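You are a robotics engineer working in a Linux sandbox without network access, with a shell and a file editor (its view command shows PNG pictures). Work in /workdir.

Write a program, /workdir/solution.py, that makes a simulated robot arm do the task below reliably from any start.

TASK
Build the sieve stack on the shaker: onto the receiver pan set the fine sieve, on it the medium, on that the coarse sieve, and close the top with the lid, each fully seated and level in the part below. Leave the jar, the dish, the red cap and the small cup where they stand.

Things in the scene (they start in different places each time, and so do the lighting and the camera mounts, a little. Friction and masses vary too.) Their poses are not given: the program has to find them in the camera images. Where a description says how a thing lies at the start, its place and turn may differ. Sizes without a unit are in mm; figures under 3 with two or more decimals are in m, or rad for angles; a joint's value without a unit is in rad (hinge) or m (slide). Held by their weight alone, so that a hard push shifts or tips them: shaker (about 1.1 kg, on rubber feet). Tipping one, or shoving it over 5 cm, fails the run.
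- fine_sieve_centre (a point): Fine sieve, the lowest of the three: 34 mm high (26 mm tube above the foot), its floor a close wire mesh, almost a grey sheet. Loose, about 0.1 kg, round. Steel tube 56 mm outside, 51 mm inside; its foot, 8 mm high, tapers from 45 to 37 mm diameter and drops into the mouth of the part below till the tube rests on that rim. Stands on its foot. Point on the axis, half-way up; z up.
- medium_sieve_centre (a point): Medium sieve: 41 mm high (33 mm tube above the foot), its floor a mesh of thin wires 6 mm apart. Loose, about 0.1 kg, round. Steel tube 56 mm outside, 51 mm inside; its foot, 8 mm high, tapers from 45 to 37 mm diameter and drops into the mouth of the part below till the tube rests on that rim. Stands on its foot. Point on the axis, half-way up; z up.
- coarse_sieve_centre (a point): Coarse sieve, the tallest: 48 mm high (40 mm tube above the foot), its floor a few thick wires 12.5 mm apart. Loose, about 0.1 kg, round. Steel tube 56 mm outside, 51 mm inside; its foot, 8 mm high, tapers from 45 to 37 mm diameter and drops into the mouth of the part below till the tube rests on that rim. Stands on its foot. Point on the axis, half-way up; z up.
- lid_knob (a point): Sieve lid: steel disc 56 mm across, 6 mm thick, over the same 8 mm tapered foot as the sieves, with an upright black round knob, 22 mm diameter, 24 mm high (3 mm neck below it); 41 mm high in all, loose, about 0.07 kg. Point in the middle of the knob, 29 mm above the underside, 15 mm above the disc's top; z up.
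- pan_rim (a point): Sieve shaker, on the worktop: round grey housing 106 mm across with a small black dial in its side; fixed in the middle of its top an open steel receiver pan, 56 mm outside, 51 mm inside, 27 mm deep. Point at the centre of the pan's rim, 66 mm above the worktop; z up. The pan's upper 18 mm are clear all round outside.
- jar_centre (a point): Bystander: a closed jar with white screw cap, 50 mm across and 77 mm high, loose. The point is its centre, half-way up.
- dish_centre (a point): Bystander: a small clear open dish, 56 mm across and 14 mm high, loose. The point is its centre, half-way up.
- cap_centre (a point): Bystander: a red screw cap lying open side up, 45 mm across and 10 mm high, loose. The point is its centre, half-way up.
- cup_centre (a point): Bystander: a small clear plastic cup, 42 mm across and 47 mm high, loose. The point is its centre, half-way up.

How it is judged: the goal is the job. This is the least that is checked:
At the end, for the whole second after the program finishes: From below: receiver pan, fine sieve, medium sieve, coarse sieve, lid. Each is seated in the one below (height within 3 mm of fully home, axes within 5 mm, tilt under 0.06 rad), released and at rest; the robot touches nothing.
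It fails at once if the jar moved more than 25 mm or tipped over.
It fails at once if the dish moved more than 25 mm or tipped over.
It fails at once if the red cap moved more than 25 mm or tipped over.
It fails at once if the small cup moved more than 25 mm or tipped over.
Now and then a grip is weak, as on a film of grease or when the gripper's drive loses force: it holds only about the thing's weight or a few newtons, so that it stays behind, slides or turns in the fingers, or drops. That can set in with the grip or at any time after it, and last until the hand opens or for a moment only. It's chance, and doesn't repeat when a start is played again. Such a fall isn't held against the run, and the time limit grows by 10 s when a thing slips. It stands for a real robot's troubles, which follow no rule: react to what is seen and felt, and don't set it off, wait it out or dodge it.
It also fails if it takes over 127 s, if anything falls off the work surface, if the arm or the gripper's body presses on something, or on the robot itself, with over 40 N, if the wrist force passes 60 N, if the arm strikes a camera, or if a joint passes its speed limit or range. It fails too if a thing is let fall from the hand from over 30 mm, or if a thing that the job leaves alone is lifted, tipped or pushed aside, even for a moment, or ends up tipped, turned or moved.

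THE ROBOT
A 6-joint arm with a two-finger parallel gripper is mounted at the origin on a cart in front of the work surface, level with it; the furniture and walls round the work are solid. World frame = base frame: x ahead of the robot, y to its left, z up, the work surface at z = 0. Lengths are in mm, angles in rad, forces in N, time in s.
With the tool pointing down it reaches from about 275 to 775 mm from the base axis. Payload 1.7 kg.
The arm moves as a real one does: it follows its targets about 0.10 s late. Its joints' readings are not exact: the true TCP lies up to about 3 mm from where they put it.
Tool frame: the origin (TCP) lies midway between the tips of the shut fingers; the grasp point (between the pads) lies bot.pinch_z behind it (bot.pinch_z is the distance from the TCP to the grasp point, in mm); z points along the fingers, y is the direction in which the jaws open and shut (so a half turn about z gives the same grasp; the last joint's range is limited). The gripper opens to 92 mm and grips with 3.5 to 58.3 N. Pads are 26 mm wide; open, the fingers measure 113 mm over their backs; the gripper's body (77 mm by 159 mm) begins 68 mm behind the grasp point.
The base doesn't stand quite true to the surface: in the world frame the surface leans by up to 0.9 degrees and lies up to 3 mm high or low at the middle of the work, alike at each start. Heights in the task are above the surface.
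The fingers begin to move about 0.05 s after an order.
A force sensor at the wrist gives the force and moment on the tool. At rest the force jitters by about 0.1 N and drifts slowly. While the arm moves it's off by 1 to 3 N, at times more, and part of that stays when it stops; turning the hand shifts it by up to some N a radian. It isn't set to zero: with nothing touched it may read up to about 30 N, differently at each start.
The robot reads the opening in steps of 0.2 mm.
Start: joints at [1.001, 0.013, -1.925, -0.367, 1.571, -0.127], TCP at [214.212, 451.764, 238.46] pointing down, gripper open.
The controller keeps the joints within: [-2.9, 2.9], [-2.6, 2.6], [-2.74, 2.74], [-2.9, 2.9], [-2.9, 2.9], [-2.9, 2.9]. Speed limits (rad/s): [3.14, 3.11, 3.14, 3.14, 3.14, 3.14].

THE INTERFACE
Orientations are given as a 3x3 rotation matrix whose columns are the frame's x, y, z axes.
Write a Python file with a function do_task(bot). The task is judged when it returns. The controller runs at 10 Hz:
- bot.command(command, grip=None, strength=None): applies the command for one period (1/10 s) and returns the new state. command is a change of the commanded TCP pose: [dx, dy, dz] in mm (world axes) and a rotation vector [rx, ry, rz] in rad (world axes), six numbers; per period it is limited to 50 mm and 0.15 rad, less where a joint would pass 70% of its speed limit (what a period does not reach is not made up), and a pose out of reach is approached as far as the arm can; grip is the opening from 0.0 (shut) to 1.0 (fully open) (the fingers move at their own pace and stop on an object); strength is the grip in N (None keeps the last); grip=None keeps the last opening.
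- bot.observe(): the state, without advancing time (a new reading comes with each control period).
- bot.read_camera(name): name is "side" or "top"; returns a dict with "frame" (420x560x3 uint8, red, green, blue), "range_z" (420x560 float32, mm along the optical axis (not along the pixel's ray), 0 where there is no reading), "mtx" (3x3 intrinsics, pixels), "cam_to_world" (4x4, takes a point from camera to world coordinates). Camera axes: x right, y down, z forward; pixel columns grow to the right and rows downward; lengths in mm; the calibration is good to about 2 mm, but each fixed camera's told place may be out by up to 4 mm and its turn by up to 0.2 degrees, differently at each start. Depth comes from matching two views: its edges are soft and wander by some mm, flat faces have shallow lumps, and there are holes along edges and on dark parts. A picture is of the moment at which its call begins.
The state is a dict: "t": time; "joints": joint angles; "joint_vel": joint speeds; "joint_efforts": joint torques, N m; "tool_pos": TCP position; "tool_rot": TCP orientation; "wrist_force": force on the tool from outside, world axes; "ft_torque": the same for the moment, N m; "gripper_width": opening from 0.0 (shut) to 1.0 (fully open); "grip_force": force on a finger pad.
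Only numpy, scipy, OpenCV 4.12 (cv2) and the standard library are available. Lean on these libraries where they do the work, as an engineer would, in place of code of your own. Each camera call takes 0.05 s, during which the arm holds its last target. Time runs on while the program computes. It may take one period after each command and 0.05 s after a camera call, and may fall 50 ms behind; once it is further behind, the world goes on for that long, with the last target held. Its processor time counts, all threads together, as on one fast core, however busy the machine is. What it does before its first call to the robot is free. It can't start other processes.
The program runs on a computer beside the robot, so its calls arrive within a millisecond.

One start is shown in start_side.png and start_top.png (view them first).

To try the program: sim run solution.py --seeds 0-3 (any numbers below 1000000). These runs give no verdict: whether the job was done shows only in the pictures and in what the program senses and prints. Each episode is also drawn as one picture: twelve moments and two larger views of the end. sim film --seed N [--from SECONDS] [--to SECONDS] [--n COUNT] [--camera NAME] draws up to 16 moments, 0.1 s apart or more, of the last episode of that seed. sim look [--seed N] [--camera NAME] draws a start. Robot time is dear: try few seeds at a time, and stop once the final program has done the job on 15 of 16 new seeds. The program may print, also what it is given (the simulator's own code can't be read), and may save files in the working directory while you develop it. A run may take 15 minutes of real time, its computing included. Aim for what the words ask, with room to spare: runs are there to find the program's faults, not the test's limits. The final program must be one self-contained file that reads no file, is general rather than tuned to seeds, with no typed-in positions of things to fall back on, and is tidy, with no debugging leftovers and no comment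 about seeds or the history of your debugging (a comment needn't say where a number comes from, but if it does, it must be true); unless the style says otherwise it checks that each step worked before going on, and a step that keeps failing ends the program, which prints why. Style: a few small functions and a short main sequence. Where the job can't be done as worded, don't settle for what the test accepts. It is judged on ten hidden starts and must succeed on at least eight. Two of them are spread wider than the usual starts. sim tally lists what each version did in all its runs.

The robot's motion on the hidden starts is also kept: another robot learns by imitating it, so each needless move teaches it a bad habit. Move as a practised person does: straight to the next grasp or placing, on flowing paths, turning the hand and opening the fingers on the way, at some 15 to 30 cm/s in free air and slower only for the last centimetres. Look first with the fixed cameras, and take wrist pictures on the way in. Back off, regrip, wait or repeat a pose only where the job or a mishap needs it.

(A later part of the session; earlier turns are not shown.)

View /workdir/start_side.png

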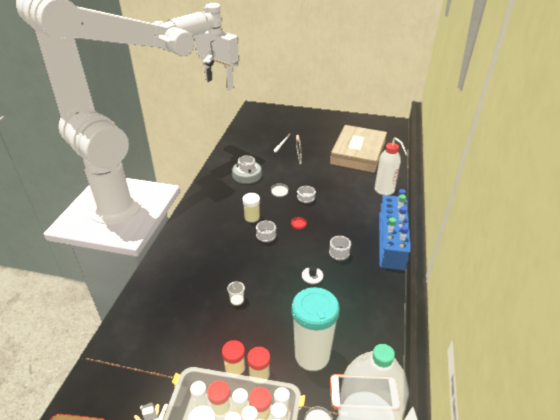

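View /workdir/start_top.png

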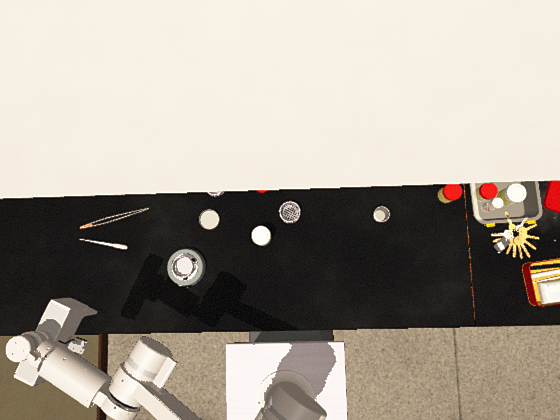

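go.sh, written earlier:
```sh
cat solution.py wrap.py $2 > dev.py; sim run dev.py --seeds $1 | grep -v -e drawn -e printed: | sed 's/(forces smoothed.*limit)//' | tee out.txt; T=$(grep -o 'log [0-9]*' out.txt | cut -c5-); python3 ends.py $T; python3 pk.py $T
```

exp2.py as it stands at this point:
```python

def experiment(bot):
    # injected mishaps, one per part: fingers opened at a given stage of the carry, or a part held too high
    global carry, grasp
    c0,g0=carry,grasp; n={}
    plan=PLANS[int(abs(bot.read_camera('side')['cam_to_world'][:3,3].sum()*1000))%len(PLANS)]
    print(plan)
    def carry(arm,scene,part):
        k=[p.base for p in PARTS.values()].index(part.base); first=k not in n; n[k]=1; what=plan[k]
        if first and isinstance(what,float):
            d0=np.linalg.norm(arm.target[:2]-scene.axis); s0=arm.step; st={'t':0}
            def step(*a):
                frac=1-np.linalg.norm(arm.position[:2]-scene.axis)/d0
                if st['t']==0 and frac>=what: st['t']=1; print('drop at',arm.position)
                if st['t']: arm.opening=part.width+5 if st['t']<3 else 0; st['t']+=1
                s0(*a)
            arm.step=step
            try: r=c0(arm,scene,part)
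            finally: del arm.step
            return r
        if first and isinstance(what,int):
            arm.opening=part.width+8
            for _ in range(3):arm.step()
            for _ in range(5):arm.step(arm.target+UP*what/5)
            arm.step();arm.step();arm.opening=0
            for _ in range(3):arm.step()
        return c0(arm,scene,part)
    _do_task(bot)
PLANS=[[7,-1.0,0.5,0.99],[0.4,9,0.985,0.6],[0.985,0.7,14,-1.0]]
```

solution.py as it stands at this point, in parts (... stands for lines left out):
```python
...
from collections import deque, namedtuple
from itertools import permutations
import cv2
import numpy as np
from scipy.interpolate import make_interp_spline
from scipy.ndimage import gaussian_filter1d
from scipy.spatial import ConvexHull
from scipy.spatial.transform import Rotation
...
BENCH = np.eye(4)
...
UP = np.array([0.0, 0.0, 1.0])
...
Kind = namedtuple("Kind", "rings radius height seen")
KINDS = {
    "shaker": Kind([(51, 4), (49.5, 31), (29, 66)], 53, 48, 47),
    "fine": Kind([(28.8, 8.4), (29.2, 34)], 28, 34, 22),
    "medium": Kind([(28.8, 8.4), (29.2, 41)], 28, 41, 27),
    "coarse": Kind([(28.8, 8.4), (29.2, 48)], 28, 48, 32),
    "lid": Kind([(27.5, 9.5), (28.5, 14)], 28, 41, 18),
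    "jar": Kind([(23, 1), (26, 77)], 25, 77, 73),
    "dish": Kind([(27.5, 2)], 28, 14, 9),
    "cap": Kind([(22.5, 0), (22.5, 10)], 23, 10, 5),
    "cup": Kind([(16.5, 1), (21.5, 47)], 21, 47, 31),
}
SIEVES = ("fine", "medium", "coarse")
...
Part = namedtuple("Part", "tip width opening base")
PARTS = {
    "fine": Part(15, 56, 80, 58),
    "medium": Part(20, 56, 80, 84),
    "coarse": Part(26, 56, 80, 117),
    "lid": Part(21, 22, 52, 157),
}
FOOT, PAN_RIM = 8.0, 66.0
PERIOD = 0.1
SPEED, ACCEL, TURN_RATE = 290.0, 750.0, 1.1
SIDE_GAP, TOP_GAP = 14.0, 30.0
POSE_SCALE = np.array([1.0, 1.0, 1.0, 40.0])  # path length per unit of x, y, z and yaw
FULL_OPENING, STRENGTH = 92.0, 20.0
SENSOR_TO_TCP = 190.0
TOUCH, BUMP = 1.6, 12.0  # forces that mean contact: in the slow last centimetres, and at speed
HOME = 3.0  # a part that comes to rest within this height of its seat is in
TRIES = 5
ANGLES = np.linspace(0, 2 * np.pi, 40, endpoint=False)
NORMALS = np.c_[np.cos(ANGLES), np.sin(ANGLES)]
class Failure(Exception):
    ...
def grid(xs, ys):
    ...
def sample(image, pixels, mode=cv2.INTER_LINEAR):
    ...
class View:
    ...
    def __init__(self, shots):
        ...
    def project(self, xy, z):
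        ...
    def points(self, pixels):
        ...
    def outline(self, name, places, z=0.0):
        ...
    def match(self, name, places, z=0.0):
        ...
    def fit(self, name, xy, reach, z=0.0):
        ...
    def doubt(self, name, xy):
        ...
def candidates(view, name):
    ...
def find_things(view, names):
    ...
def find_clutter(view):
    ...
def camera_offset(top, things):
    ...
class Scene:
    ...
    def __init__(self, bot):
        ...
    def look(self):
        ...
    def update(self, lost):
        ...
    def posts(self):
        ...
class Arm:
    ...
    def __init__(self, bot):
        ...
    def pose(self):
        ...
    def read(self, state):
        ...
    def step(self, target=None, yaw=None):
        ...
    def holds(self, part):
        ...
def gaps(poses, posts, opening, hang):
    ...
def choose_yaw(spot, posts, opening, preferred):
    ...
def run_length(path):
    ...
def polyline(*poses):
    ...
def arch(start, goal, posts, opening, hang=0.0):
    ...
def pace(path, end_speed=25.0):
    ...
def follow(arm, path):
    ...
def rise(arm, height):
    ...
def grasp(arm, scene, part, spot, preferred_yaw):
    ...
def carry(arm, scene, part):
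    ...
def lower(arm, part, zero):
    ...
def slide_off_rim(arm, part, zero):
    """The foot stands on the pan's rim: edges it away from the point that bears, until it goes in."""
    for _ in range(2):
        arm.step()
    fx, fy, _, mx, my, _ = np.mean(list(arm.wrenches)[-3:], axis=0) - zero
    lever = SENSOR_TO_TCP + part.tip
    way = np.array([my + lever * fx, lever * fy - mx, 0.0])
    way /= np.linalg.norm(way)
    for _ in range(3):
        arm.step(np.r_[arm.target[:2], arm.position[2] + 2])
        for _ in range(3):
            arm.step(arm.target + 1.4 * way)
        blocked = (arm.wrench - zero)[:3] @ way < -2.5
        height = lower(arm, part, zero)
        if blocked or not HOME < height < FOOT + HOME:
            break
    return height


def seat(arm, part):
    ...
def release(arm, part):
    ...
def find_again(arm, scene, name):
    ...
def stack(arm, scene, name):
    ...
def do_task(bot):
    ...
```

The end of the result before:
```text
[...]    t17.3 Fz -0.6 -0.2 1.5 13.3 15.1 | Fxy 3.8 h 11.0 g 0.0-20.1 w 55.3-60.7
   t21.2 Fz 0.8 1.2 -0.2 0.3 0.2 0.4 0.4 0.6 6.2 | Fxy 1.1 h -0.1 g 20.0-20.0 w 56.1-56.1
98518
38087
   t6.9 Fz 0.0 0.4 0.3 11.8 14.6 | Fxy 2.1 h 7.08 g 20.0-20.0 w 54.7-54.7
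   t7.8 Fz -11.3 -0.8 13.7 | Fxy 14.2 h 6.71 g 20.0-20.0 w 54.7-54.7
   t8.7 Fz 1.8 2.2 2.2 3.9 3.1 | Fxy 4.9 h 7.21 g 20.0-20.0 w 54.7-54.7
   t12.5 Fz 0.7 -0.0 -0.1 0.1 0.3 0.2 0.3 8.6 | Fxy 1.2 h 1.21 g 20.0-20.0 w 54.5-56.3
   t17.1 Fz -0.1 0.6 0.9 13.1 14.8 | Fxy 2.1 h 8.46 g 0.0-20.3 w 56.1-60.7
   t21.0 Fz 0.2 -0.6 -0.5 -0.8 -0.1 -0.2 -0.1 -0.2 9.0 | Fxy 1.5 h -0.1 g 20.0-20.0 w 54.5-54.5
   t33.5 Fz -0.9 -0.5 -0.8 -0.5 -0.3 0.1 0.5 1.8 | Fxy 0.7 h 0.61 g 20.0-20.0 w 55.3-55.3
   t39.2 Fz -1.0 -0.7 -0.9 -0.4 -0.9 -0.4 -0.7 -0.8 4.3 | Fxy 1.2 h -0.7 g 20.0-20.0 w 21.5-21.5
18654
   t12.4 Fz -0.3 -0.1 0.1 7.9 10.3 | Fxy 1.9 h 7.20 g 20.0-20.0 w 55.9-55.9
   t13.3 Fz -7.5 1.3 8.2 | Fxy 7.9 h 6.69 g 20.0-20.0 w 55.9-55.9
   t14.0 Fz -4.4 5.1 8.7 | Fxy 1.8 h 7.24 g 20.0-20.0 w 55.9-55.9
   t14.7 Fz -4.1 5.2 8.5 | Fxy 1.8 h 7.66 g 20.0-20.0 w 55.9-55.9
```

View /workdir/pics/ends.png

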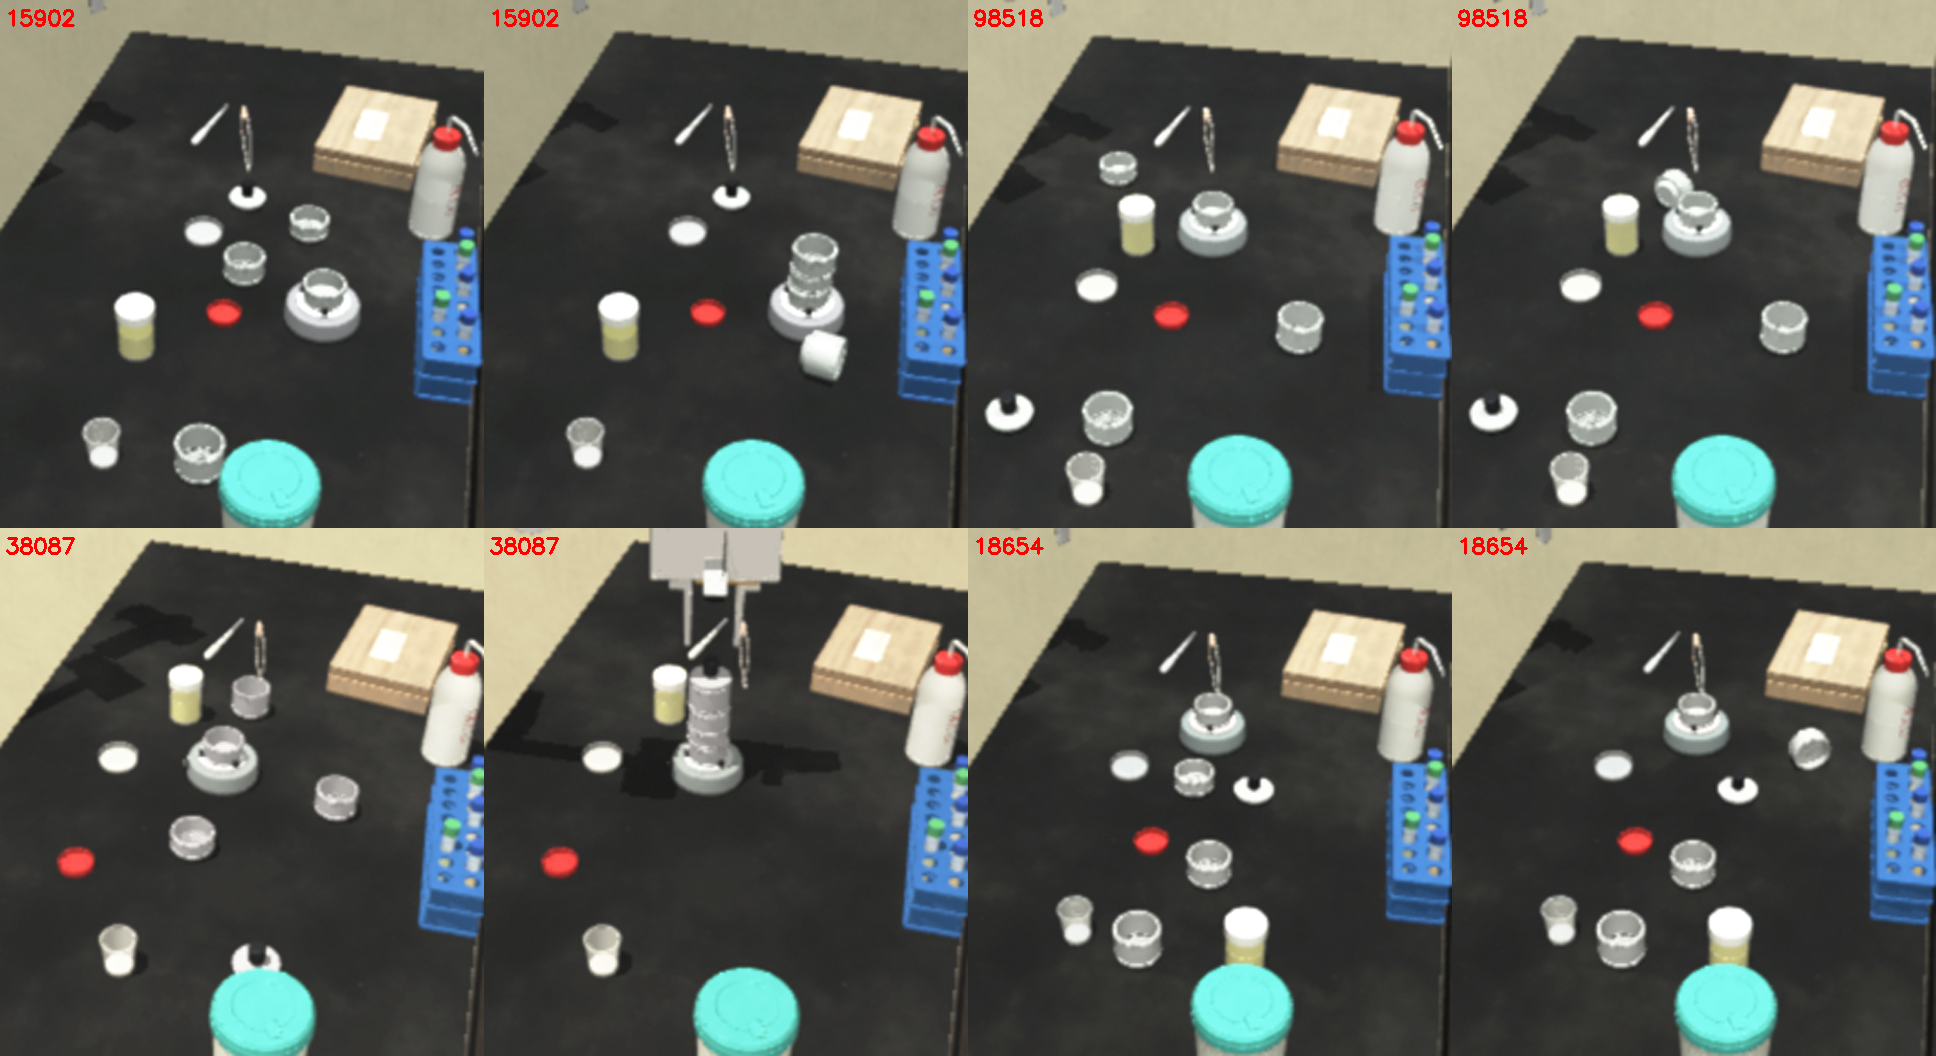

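```bash
cd /workdir; python3 - <<'E'
s=open('solution.py').read()
a=s.index("    for _ in range(3):\n        arm.step(np.r_[arm.target[:2], arm.position[2] + 2])");b=s.index("def seat(")
s=s[:a]+'''    for _ in range(4):
        arm.step(np.r_[arm.target[:2], arm.position[2] + 2])
        for _ in range(2):
            arm.step(arm.target + 1.5 * way)
        height = lower(arm, part, zero)
        against_wall = ((np.array(arm.wrenches) - zero)[:, :3] @ way).min() < -4
        if against_wall or not HOME < height < FOOT + HOME:
            break
    return height


'''+s[b:]
open('solution.py','w').write(s)
s=open('exp2.py').read()
s=s.replace("st['t']<3","st['t']<(6 if what<0 else 3)").replace("PLANS=[[7,-1.0,0.5,0.99],[0.4,9,0.985,0.6],[0.985,0.7,14,-1.0]]","PLANS=[[7,-1.0,0.97,-1.0],[-1.0,0.97,-1.0,0.97]]")
s=s.replace("    _do_task(bot)","""    if plan[0]==-1.0:
        i0=Scene.__init__
        def init(self,b): i0(self,b); self.axis=self.axis+[-10,2]
        Scene.__init__=init
    _do_task(bot)""")
open('exp2.py','w').write(s)
E
bash go.sh 16-19 exp2.py
```

View /workdir/pics/ends.png

```text
seed 16: ran (35.65 s, 1.15 s of it while the program computed)
  peaks : {'wrist_N': 14.72, 'joint_speed': 0.35}
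    [7, -1.0, 0.97, -1.0]
    fine: slipped, or did not come home
    drop at [419.7 233.1  21. ]
    medium: slipped, or did not come home
    drop at [ 699.2 -108.1   21.6]
    lid: slipped, or did not come home
    log 29152 t 34.25 [-1.8  0.6] y1.8 y1.8 7.1 6.9 7.2 seat-FAILED@8.2 y0.3 y0.3 -0.2 y2.0 y2.0 carry-FAILED@15.8 y2.0 y2.0 0.6 y1.8 y1.8 -0.3 y1.8 y1.8 carry-FAILED@28.8 y1.8 y1.8 -0.4
seed 17: ran (34.26 s, 1.36 s of it while the program computed)
  peaks : {'wrist_N': 14.93, 'joint_speed': 0.34}
    [-1.0, 0.97, -1.0, 0.97]
    drop at [683.1  35.1  15.8]
    fine: slipped, or did not come home
    drop at [462.2  12.8  26.7]
    coarse: slipped, or did not come home
    lid: slipped, or did not come home
    log 95637 t 32.8583 [-0.5  4. ] y1.8 y1.8 carry-FAILED@4.7 y1.8 y1.8 7.2 6.6 -0.4 y1.8 y1.8 0.1 y1.8 y1.8 carry-FAILED@19.3 y1.8 y1.8 0.3 y1.8 y1.8 3.7 seat-FAILED@28.2 y0.3 y0.3 -0.3
seed 18: ran (37.16 s, 1.36 s of it while the program computed)
  peaks : {'wrist_N': 14.8, 'joint_speed': 0.38}
    [7, -1.0, 0.97, -1.0]
    fine: slipped, or did not come home
    drop at [443.4 -33.4  21. ]
    medium: slipped, or did not come home
    drop at [612.1 174.6  21.8]
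    lid: slipped, or did not come home
    log 22546 t 35.675 [ 2.  -1.2] y1.8 y1.8 7.6 7.9 7.8 seat-FAILED@8.5 y0.2 y0.2 -0.2 y1.8 y1.8 carry-FAILED@16.0 y1.8 y1.8 1.2 y1.8 y1.8 1.0 y1.8 y1.8 carry-FAILED@29.8 y1.8 y1.8 0.6
seed 19: ran (30.75 s, 0.75 s of it while the program computed)
  peaks : {'wrist_N': 7.67, 'joint_speed': 0.37}
    [-1.0, 0.97, -1.0, 0.97]
    drop at [496.4 102.8  15.7]
    fine: slipped, or did not come home
    drop at [438.2 353.6  26.6]
    coarse: slipped, or did not come home
    log 10899 t 29.35 [0.5 3.5] y1.8 y1.8 carry-FAILED@3.9 y1.8 y1.8 0.7 y1.8 y1.8 0.3 y1.8 y1.8 carry-FAILED@17.7 y1.8 y1.8 0.5 y1.8 y1.8 -0.2
4 run
29152
   t6.6 Fz -0.5 0.5 0.3 10.9 13.6 | Fxy 2.5 h 7.05 g 20.0-20.0 w 56.1-56.1
   t7.4 Fz -10.7 0.5 3.3 | Fxy 2.1 h 6.93 g 20.0-20.0 w 56.1-56.1
   t8.2 Fz -3.1 -2.1 3.2 6.1 -0.1 | Fxy 7.4 h 7.15 g 20.0-20.0 w 56.1-56.1
   t12.1 Fz 0.3 -0.7 -1.1 -0.2 -0.3 -0.1 0.4 0.1 12.1 | Fxy 4.8 h -0.1 g 20.0-20.0 w 54.5-54.5
   t20.4 Fz -0.7 -0.6 -0.3 -0.8 -0.3 -0.2 0.4 6.8 | Fxy 1.1 h 0.63 g 20.0-20.0 w 55.3-55.3
   t25.6 Fz -0.8 -0.9 -0.8 -1.1 -0.8 -0.8 -0.9 -0.7 5.0 | Fxy 1.4 h -0.3 g 20.0-20.0 w 56.5-56.5
   t33.5 Fz 0.2 -0.7 -0.7 -0.2 -0.4 -0.2 -0.1 -0.4 5.2 | Fxy 1.5 h -0.4 g 20.0-20.0 w 21.5-21.5
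95637
   t9.5 Fz 0.1 -0.2 -0.4 14.7 16.5 | Fxy 2.4 h 7.16 g 20.0-20.0 w 55.9-55.9
   t10.3 Fz -14.0 -3.1 0.6 | Fxy 1.8 h 6.63 g 20.0-20.0 w 55.9-55.9
   t11.6 Fz -2.0 -2.4 -1.6 -1.1 0.6 3.1 1.9 0.6 -1.8 4.9 | Fxy 6.4 h -0.4 g 20.0-20.0 w 55.9-55.9
   t16.6 Fz -0.7 -0.1 -0.3 -0.5 -0.4 0.2 -0.1 3.6 | Fxy 1.1 h 0.12 g 20.0-20.0 w 56.3-56.3
   t23.6 Fz -0.9 -0.4 -0.0 -0.1 0.0 -0.0 -0.1 7.3 | Fxy 1.8 h 0.34 g 20.0-20.0 w 55.5-55.5
   t28.2 Fz 0.6 0.6 -0.2 -0.4 -0.1 3.6 8.8 | Fxy 2.1 h 3.69 g 5.3-20.0 w 21.5-21.7
   t32.2 Fz 0.2 -0.4 0.1 0.3 0.2 0.2 0.4 0.5 8.1 | Fxy 1.6 h -0.2 g 20.0-20.0 w 21.5-21.5
22546
   t6.9 Fz -0.1 0.3 0.4 0.9 10.9 14.9 | Fxy 6.4 h 7.61 g 20.0-20.0 w 54.5-54.5
   t7.5 Fz -7.0 | Fxy 2.8 h 7.86 g 20.0-20.0 w 54.5-54.5
   t8.5 Fz -5.3 -3.1 -1.5 0.9 -0.6 0.9 0.6 | Fxy 6.2 h 7.77 g 19.9-20.0 w 54.5-54.5
   t12.4 Fz 1.0 0.7 -0.8 -0.7 -0.0 -0.3 -0.3 0.0 6.7 | Fxy 1.4 h -0.1 g 20.0-20.0 w 56.5-56.5
   t21.1 Fz -0.9 0.2 -0.5 -0.3 -0.4 0.1 -0.2 4.5 | Fxy 1.1 h 1.19 g 20.0-20.0 w 56.5-56.5
   t26.4 Fz -0.1 0.5 -0.3 -0.2 -0.2 0.1 0.1 4.1 | Fxy 1.0 h 1.03 g 20.0-20.0 w 55.9-55.9
   t35.0 Fz -0.5 -0.5 -0.2 -0.9 -0.5 -0.3 -0.1 4.4 | Fxy 1.1 h 0.61 g 20.0-20.0 w 21.5-21.5
10899
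   t9.5 Fz -0.1 -0.1 0.3 8.9 3.3 5.0 2.6 2.1 1.2 1.7 2.4 2.2 0.4 0.6 1.1 | Fxy 6.3 h 0.69 g 20.0-20.0 w 54.7-54.7
   t13.7 Fz -0.5 -1.0 0.4 -0.5 0.2 -0.1 -0.3 6.1 | Fxy 1.7 h 0.25 g 20.0-20.0 w 56.3-56.3
   t23.4 Fz 0.4 -0.3 0.8 0.5 0.2 0.5 0.5 7.1 | Fxy 1.7 h 0.53 g 20.0-20.0 w 54.9-54.9
   t28.6 Fz -0.3 0.1 -0.1 -0.8 -0.7 -0.4 -0.3 -0.4 6.6 | Fxy 1.2 h -0.1 g 20.0-20.0 w 21.5-21.5
```

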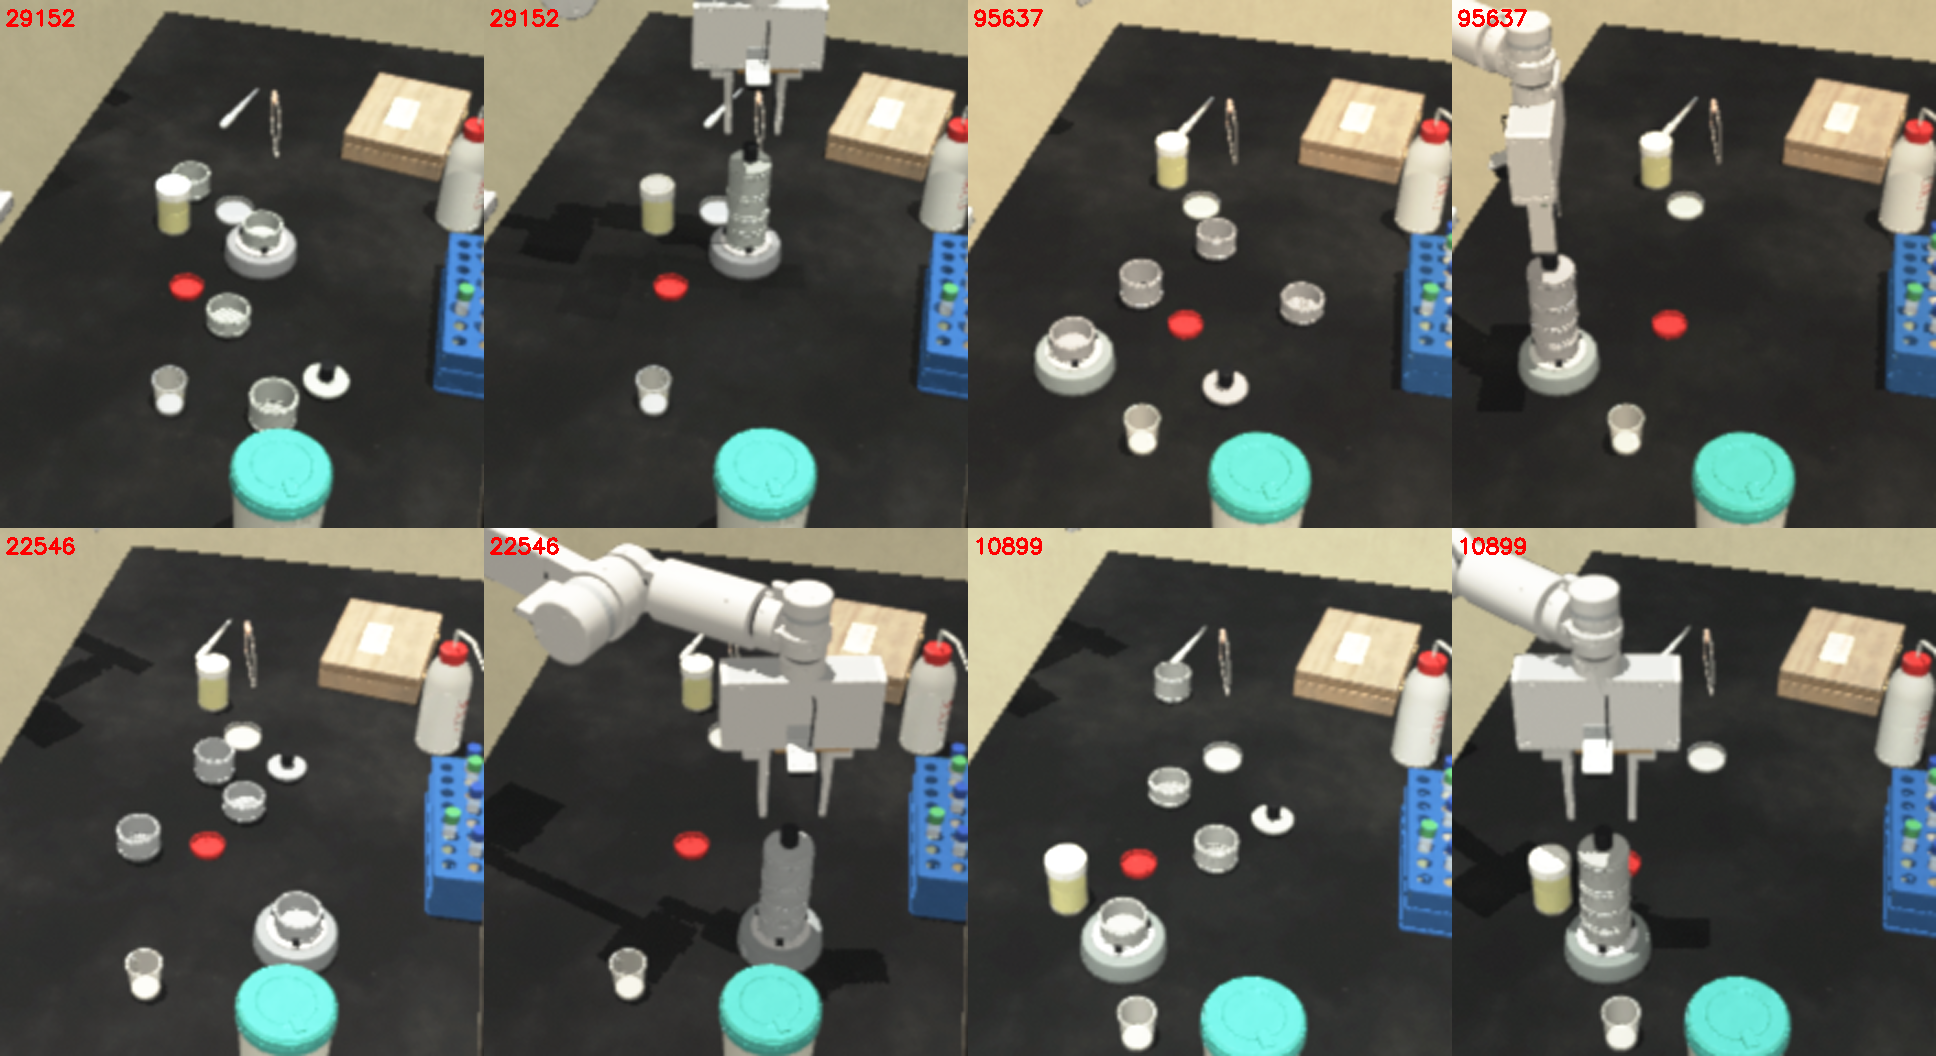

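```bash
cd /workdir; sed -n '1,65p;195,345p' solution.py; awk 'length>120' solution.py; wc -l solution.py
```

```bash
cd /workdir; cat > t6.py <<'E'
# offline: plan every move of the 20 saved starts, report least gap to neighbours, speeds and path heights
from solution import *
import pickle,time
class Bot:
    def __init__(s,d):s.d=d;s.i=0
    def read_camera(s,n):s.i+=1;return s.d[n][s.i%4]
for k in range(20):
    sc=Scene(Bot(pickle.load(open(f'data/s{k}.pkl','rb'))));pose=np.array([211,454,230,1.13]);o=[];tm=0;op=92
    for n,p in PARTS.items():
        posts=sc.posts();spot=np.r_[sc.things[n],p.tip];t=time.process_time();g=np.r_[spot,choose_yaw(spot,posts,p.opening,sc.heading)]
        P=pace(arch(pose,g,posts,max(op,p.opening)));tm=max(tm,time.process_time()-t)
        sc.things.pop(n);oth=sc.posts()[:-1];a,b=gaps(P,oth,p.opening,-np.inf);g1=np.maximum(a,P[:,2:3]-b).min()
        posts=sc.posts();s2=np.r_[sc.axis,p.base+p.tip];h=np.r_[s2+20*UP,choose_yaw(s2,posts,p.opening,g[3])]
        Q=pace(arch(g,h,posts,p.width,p.tip),55);a,b=gaps(Q[:-4],posts,p.width,p.tip);g2=np.maximum(a,Q[:-4,2:3]-b).min()
        o.append('%2.0f/%2.0f v%3.0f/%3.0f z%3.0f'%(g1,g2,*[run_length(x*[1,1,1,0])[-1]/len(x)*10 for x in(P,Q)],Q[:,2].max()))
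        pose=np.r_[s2,h[3]];sc.top=p.base+KINDS[n].height;op=p.opening
    print(k,' | '.join(o),'%.3f'%tm)
E
OMP_NUM_THREADS=1 python3 t6.py
```

```text
"""Builds the sieve stack on the shaker: fine, medium and coarse sieve, then the lid.

The things are found by matching their outlines in the fixed cameras, and each part is seated by feel.
All places are in bench coordinates: the world frame laid onto the leaning worktop. Units: mm, rad, N, s.
"""
from collections import deque, namedtuple
from itertools import permutations

import cv2
import numpy as np
from scipy.interpolate import make_interp_spline
from scipy.ndimage import gaussian_filter1d
from scipy.spatial import ConvexHull
from scipy.spatial.transform import Rotation

cv2.setNumThreads(1)

# Bench to world: the worktop's lean and height, the same at each start (mean of depth pictures).
BENCH = np.eye(4)
BENCH[:3, :3] = Rotation.from_rotvec([0.0097, 0.0123, 0.0]).as_matrix()
BENCH[2, 3] = 6.5
UP = np.array([0.0, 0.0, 1.0])

# rings: the (radius, z) circles whose hull is the bright outline; seen: its height in depth pictures.
Kind = namedtuple("Kind", "rings radius height seen")
KINDS = {
    "shaker": Kind([(51, 4), (49.5, 31), (29, 66)], 53, 48, 47),
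    "fine": Kind([(28.8, 8.4), (29.2, 34)], 28, 34, 22),
    "medium": Kind([(28.8, 8.4), (29.2, 41)], 28, 41, 27),
    "coarse": Kind([(28.8, 8.4), (29.2, 48)], 28, 48, 32),
    "lid": Kind([(27.5, 9.5), (28.5, 14)], 28, 41, 18),
    "jar": Kind([(23, 1), (26, 77)], 25, 77, 73),
    "dish": Kind([(27.5, 2)], 28, 14, 9),
    "cap": Kind([(22.5, 0), (22.5, 10)], 23, 10, 5),
    "cup": Kind([(16.5, 1), (21.5, 47)], 21, 47, 31),
}
SIEVES = ("fine", "medium", "coarse")

# tip: height of the fingertips over the part's underside; base: height of that underside when seated.
Part = namedtuple("Part", "tip width opening base")
PARTS = {
    "fine": Part(15, 56, 80, 58),
    "medium": Part(20, 56, 80, 84),
    "coarse": Part(26, 56, 80, 117),
    "lid": Part(21, 22, 52, 157),
}
FOOT, PAN_RIM = 8.0, 66.0

PERIOD = 0.1
SPEED, ACCEL, TURN_RATE = 290.0, 750.0, 1.1
SIDE_GAP, TOP_GAP = 14.0, 30.0
POSE_SCALE = np.array([1.0, 1.0, 1.0, 40.0])  # path length per unit of x, y, z and yaw
FULL_OPENING, STRENGTH = 92.0, 20.0
SENSOR_TO_TCP = 190.0
TOUCH, BUMP = 1.6, 12.0  # forces that mean contact: in the slow last centimetres, and at speed
HOME = 3.0  # a part that comes to rest within this height of its seat is in
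TRIES = 5

ANGLES = np.linspace(0, 2 * np.pi, 40, endpoint=False)
NORMALS = np.c_[np.cos(ANGLES), np.sin(ANGLES)]


class Failure(Exception):
    """The job can't go on."""

    steps = cv2.morphologyEx(view.range, cv2.MORPH_GRADIENT, np.ones((3, 3)))
    points, read = view.points(grid(np.arange(steps.shape[1]), np.arange(steps.shape[0])))
    points = points[(read > 0) & (steps < 22) & (points[..., 2] > 95) & (abs(points[..., 0] - 620) < 280)]
    cells, which, count = np.unique(np.round(points[:, :2] / 20) @ [1, 1j], return_inverse=True, return_counts=True)
    tops = np.zeros(len(cells))
    np.maximum.at(tops, which, points[:, 2])
    return np.c_[20 * cells.real, 20 * cells.imag, np.full(len(cells), 12), tops][count > 8]


def camera_offset(top, things):
    """Half the way from the side camera's places to the top camera's, as their errors are independent."""
    fits = [(top.fit(name, xy, 15), xy) for name, xy in things.items() if name != "cap"]
    shifts = [seen - xy for (seen, score, in_sight), xy in fits if score > 0.5 and in_sight > 0.8]
    return np.median(shifts, axis=0) / 2 if shifts else np.zeros(2)


class Scene:
    """Where everything is, as far as the program knows."""

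    def __init__(self, bot):
        self.bot = bot
        side = self.look()
        things = find_things(side, KINDS)
        missing = [n for n in ("shaker", *PARTS) if n not in things]
        if missing:
            raise Failure(f"can't find: {', '.join(missing)}")
        self.offset = camera_offset(View([bot.read_camera("top")]), things)
        self.things = {name: xy + self.offset for name, xy in things.items()}
        self.clutter = find_clutter(side)
        self.heading = side.heading
        self.axis, self.top = self.things["shaker"], PAN_RIM

    def look(self):
        return View([self.bot.read_camera("side") for _ in range(2)])

    def update(self, lost):
        """Looks anew for the parts not yet stacked; tells whether the lost one was seen."""
        found = find_things(self.look(), [*self.things, lost])
        self.things |= {name: xy + self.offset for name, xy in found.items() if name in PARTS}
        return lost in found

    def posts(self):
        """All that the hand has to keep clear of, as posts (x, y, radius, top)."""
        loose = [[*xy, KINDS[n].radius, KINDS[n].height] for n, xy in self.things.items()]
        return np.vstack([self.clutter, *loose, [*self.axis, 28, self.top]])


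# ---------------------------------------------------------------- moving

class Arm:
    """The robot in bench coordinates, its hand square to the bench."""

    def __init__(self, bot):
        self.bot, self.wrenches = bot, deque(maxlen=9)
        state = bot.observe()
        self.read(state)
        self.target, self.rotation, self.opening = self.position, state["tool_rot"], self.width
        self.yaw = np.arctan2(self.rotation[1, 0], self.rotation[0, 0])
        self.start_pose = self.pose()

    def pose(self):
        return np.r_[self.target, self.yaw]

    def read(self, state):
        self.position = (state["tool_pos"] - BENCH[:3, 3]) @ BENCH[:3, :3]
        self.wrench = np.r_[state["wrist_force"] @ BENCH[:3, :3], 1000 * state["ft_torque"] @ BENCH[:3, :3]]
        self.wrenches.append(self.wrench)
        self.width, self.squeeze = state["gripper_width"] * FULL_OPENING, state["grip_force"]

    def step(self, target=None, yaw=None):
        """One control period towards a pose."""
        target = self.target if target is None else target
        self.yaw = self.yaw if yaw is None else yaw
        c, s = np.cos(self.yaw), np.sin(self.yaw)
        rotation = BENCH[:3, :3] @ [[c, s, 0], [s, -c, 0], [0, 0, -1]]
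        turn = Rotation.from_matrix(rotation @ self.rotation.T).as_rotvec()
        move = BENCH[:3, :3] @ (target - self.target)
        self.target, self.rotation = target, rotation
        self.read(self.bot.command(np.r_[move, turn], self.opening / FULL_OPENING, STRENGTH))

    def holds(self, part):
        return abs(self.width - part.width) < 6


def gaps(poses, posts, opening, hang):
    """Sideways gaps from fingers, body and load to the posts, and the TCP heights that would graze their tops."""
    d = posts[:, :2] - poses[:, None, :2]
    c, s = np.cos(poses[:, 3:]), np.sin(poses[:, 3:])
    across, along = abs(c * d[..., 0] + s * d[..., 1]), abs(s * d[..., 0] - c * d[..., 1])
    sideways = [np.hypot(np.maximum(across - a, 0), np.maximum(along - b, 0)) - posts[:, 2]
                for a, b in ((13, opening / 2 + 11), (52, 80))]
    sideways.append(np.hypot(across, along) - 28 - posts[:, 2])
    return np.hstack(sideways), np.r_[posts[:, 3], posts[:, 3] - 79, posts[:, 3] + hang]


def choose_yaw(spot, posts, opening, preferred):
    """The turn of the hand, near the preferred one, that leaves room for the open fingers at the spot."""
    posts = posts[np.linalg.norm(posts[:, :2] - spot[:2], axis=1) > 20]
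    yaws = preferred + np.arange(-32, 33) * 0.1
    last_joint = np.arctan2(spot[1], spot[0]) - 0.13 - yaws
    yaws = yaws[abs(last_joint) < 2.7]
    sideways, grazing = gaps(np.c_[np.tile(spot, (len(yaws), 1)), yaws], posts, opening, -np.inf)
    room = np.maximum(sideways, 2 * (spot[2] - grazing)).min(1)
    return yaws[np.argmax(np.minimum(room, 20) - 4 * abs(yaws - preferred))]


def run_length(path):
    return np.r_[0, np.cumsum(np.linalg.norm(np.diff(path * POSE_SCALE, axis=0), axis=1) + 1e-6)]


def polyline(*poses):
    """Poses about 2 mm apart along straight lines through the given ones."""
    path = np.vstack(poses)
    s = run_length(path)
    return make_interp_spline(s, path, k=1)(np.linspace(0, s[-1], int(s[-1] / 2) + 3))


def arch(start, goal, posts, opening, hang=0.0):
    """Poses (x, y, z, yaw) from start to goal: a string drawn taut over the posts, its corners rounded."""
    t = np.linspace(0, 1, 60)
    line = start + np.c_[t, t, t, 3 * t**2 - 2 * t**3] * (goal - start)
    sideways, grazing = gaps(line, posts, opening, hang)
    floor = np.where(sideways < SIDE_GAP, grazing, 0).max(1, initial=hang + 10) + TOP_GAP
    floor[[0, -1]] = np.maximum(floor[[0, -1]], [start[2], goal[2]])
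    corners = np.sort(ConvexHull(np.r_[np.c_[t, floor], [[0, -1], [1, -1]]]).vertices)[:-2]
    line[:, 2] = np.interp(t, t[corners], floor[corners])
    padded = np.pad(polyline(start, line, goal), ((32, 32), (0, 0)), "reflect", reflect_type="odd")
    return gaussian_filter1d(padded, 8, axis=0)[32:-32]


def pace(path, end_speed=25.0):
    """The poses along a path, one for each control period."""
    s = run_length(path)
    slope = np.gradient(path, s, axis=0)
    curvature = np.linalg.norm(np.gradient(slope[:, :3], s, axis=0), axis=1)
    v = np.minimum.reduce([np.sqrt(1.6 * ACCEL / (curvature + 1e-9)), TURN_RATE / (abs(slope[:, 3]) + 1e-9),
                           np.minimum(SPEED, end_speed + 5 * (s[-1] - s))])
    v[0] = 10
    v = np.sqrt((v**2 + 2 * ACCEL * abs(s - s[:, None])).min(1))
    times = np.r_[0, np.cumsum(2 * np.diff(s) / (v[1:] + v[:-1]))]
    return make_interp_spline(times, path, k=1)(np.linspace(0, times[-1], int(times[-1] / PERIOD) + 2)[1:])


def follow(arm, path):
    for pose in pace(path, 60):
        arm.step(pose[:3], pose[3])


def rise(arm, height):
    if height > arm.target[2] + 5:
        follow(arm, polyline(arm.pose(), np.r_[arm.target[:2], height, arm.yaw]))
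481 solution.py
```

```text
0 31/25 v231/212 z111 | 20/25 v207/221 z142 | 28/24 v164/187 z181 | 42/21 v169/198 z216 0.005
1 23/19 v240/236 z111 | 30/25 v183/198 z142 | 56/28 v207/231 z181 | 69/19 v186/209 z216 0.004
2 32/24 v222/176 z111 | 23/25 v179/206 z142 | 36/21 v162/193 z181 | 78/27 v210/233 z216 0.005
3 38/22 v204/179 z111 | 30/27 v186/212 z142 | 31/24 v168/190 z181 | 71/26 v196/224 z216 0.004
4 33/27 v217/210 z111 | 30/23 v175/191 z142 | 41/27 v206/230 z181 | 45/23 v186/217 z216 0.005
5 133/29 v192/239 z111 | 13/25 v189/214 z142 | 19/23 v186/204 z181 | 42/19 v186/209 z216 0.004
6 17/22 v228/233 z111 | 29/22 v163/193 z142 | 38/24 v181/209 z181 | 90/24 v205/221 z216 0.003
7 20/25 v224/196 z111 | 30/27 v211/232 z142 | 29/23 v190/215 z181 | 70/25 v195/223 z216 0.004
8 27/24 v237/184 z111 | 10/16 v149/171 z142 | 51/24 v169/188 z181 | 21/23 v197/214 z216 0.004
9 42/27 v197/226 z111 | 29/26 v189/212 z142 | 35/24 v184/201 z181 | 40/21 v186/207 z216 0.002
10 40/24 v232/185 z111 | 13/21 v177/204 z142 | 29/17 v226/244 z181 | 21/24 v208/222 z216 0.004
11 25/24 v219/190 z111 | 22/26 v201/215 z142 | 57/22 v177/196 z181 | 90/23 v199/215 z216 0.003
12 31/25 v221/184 z111 | 29/21 v156/178 z142 | 42/25 v192/208 z181 | 47/25 v190/219 z216 0.003
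13 38/24 v224/181 z111 | 30/23 v167/184 z142 | 19/21 v170/196 z181 | 60/24 v204/220 z216 0.003
14 79/25 v192/191 z111 | 30/27 v205/218 z142 | 31/24 v186/205 z181 | 53/28 v211/235 z216 0.004
15 21/23 v218/174 z111 | 30/27 v190/216 z142 | 21/23 v211/224 z181 | 52/24 v177/190 z216 0.003
16 43/26 v230/212 z111 | 29/26 v185/210 z142 | 22/20 v168/194 z181 | 53/22 v177/205 z216 0.003
17 28/26 v225/199 z111 | 19/25 v183/198 z142 | 29/24 v198/213 z181 | 48/23 v201/218 z216 0.003
18 32/25 v228/172 z111 | 21/19 v168/201 z142 | 21/20 v191/218 z181 | 74/22 v189/207 z216 0.003
19 48/27 v216/209 z111 | 28/25 v167/198 z142 | 48/28 v218/239 z181 | 71/22 v197/215 z216 0.003
```

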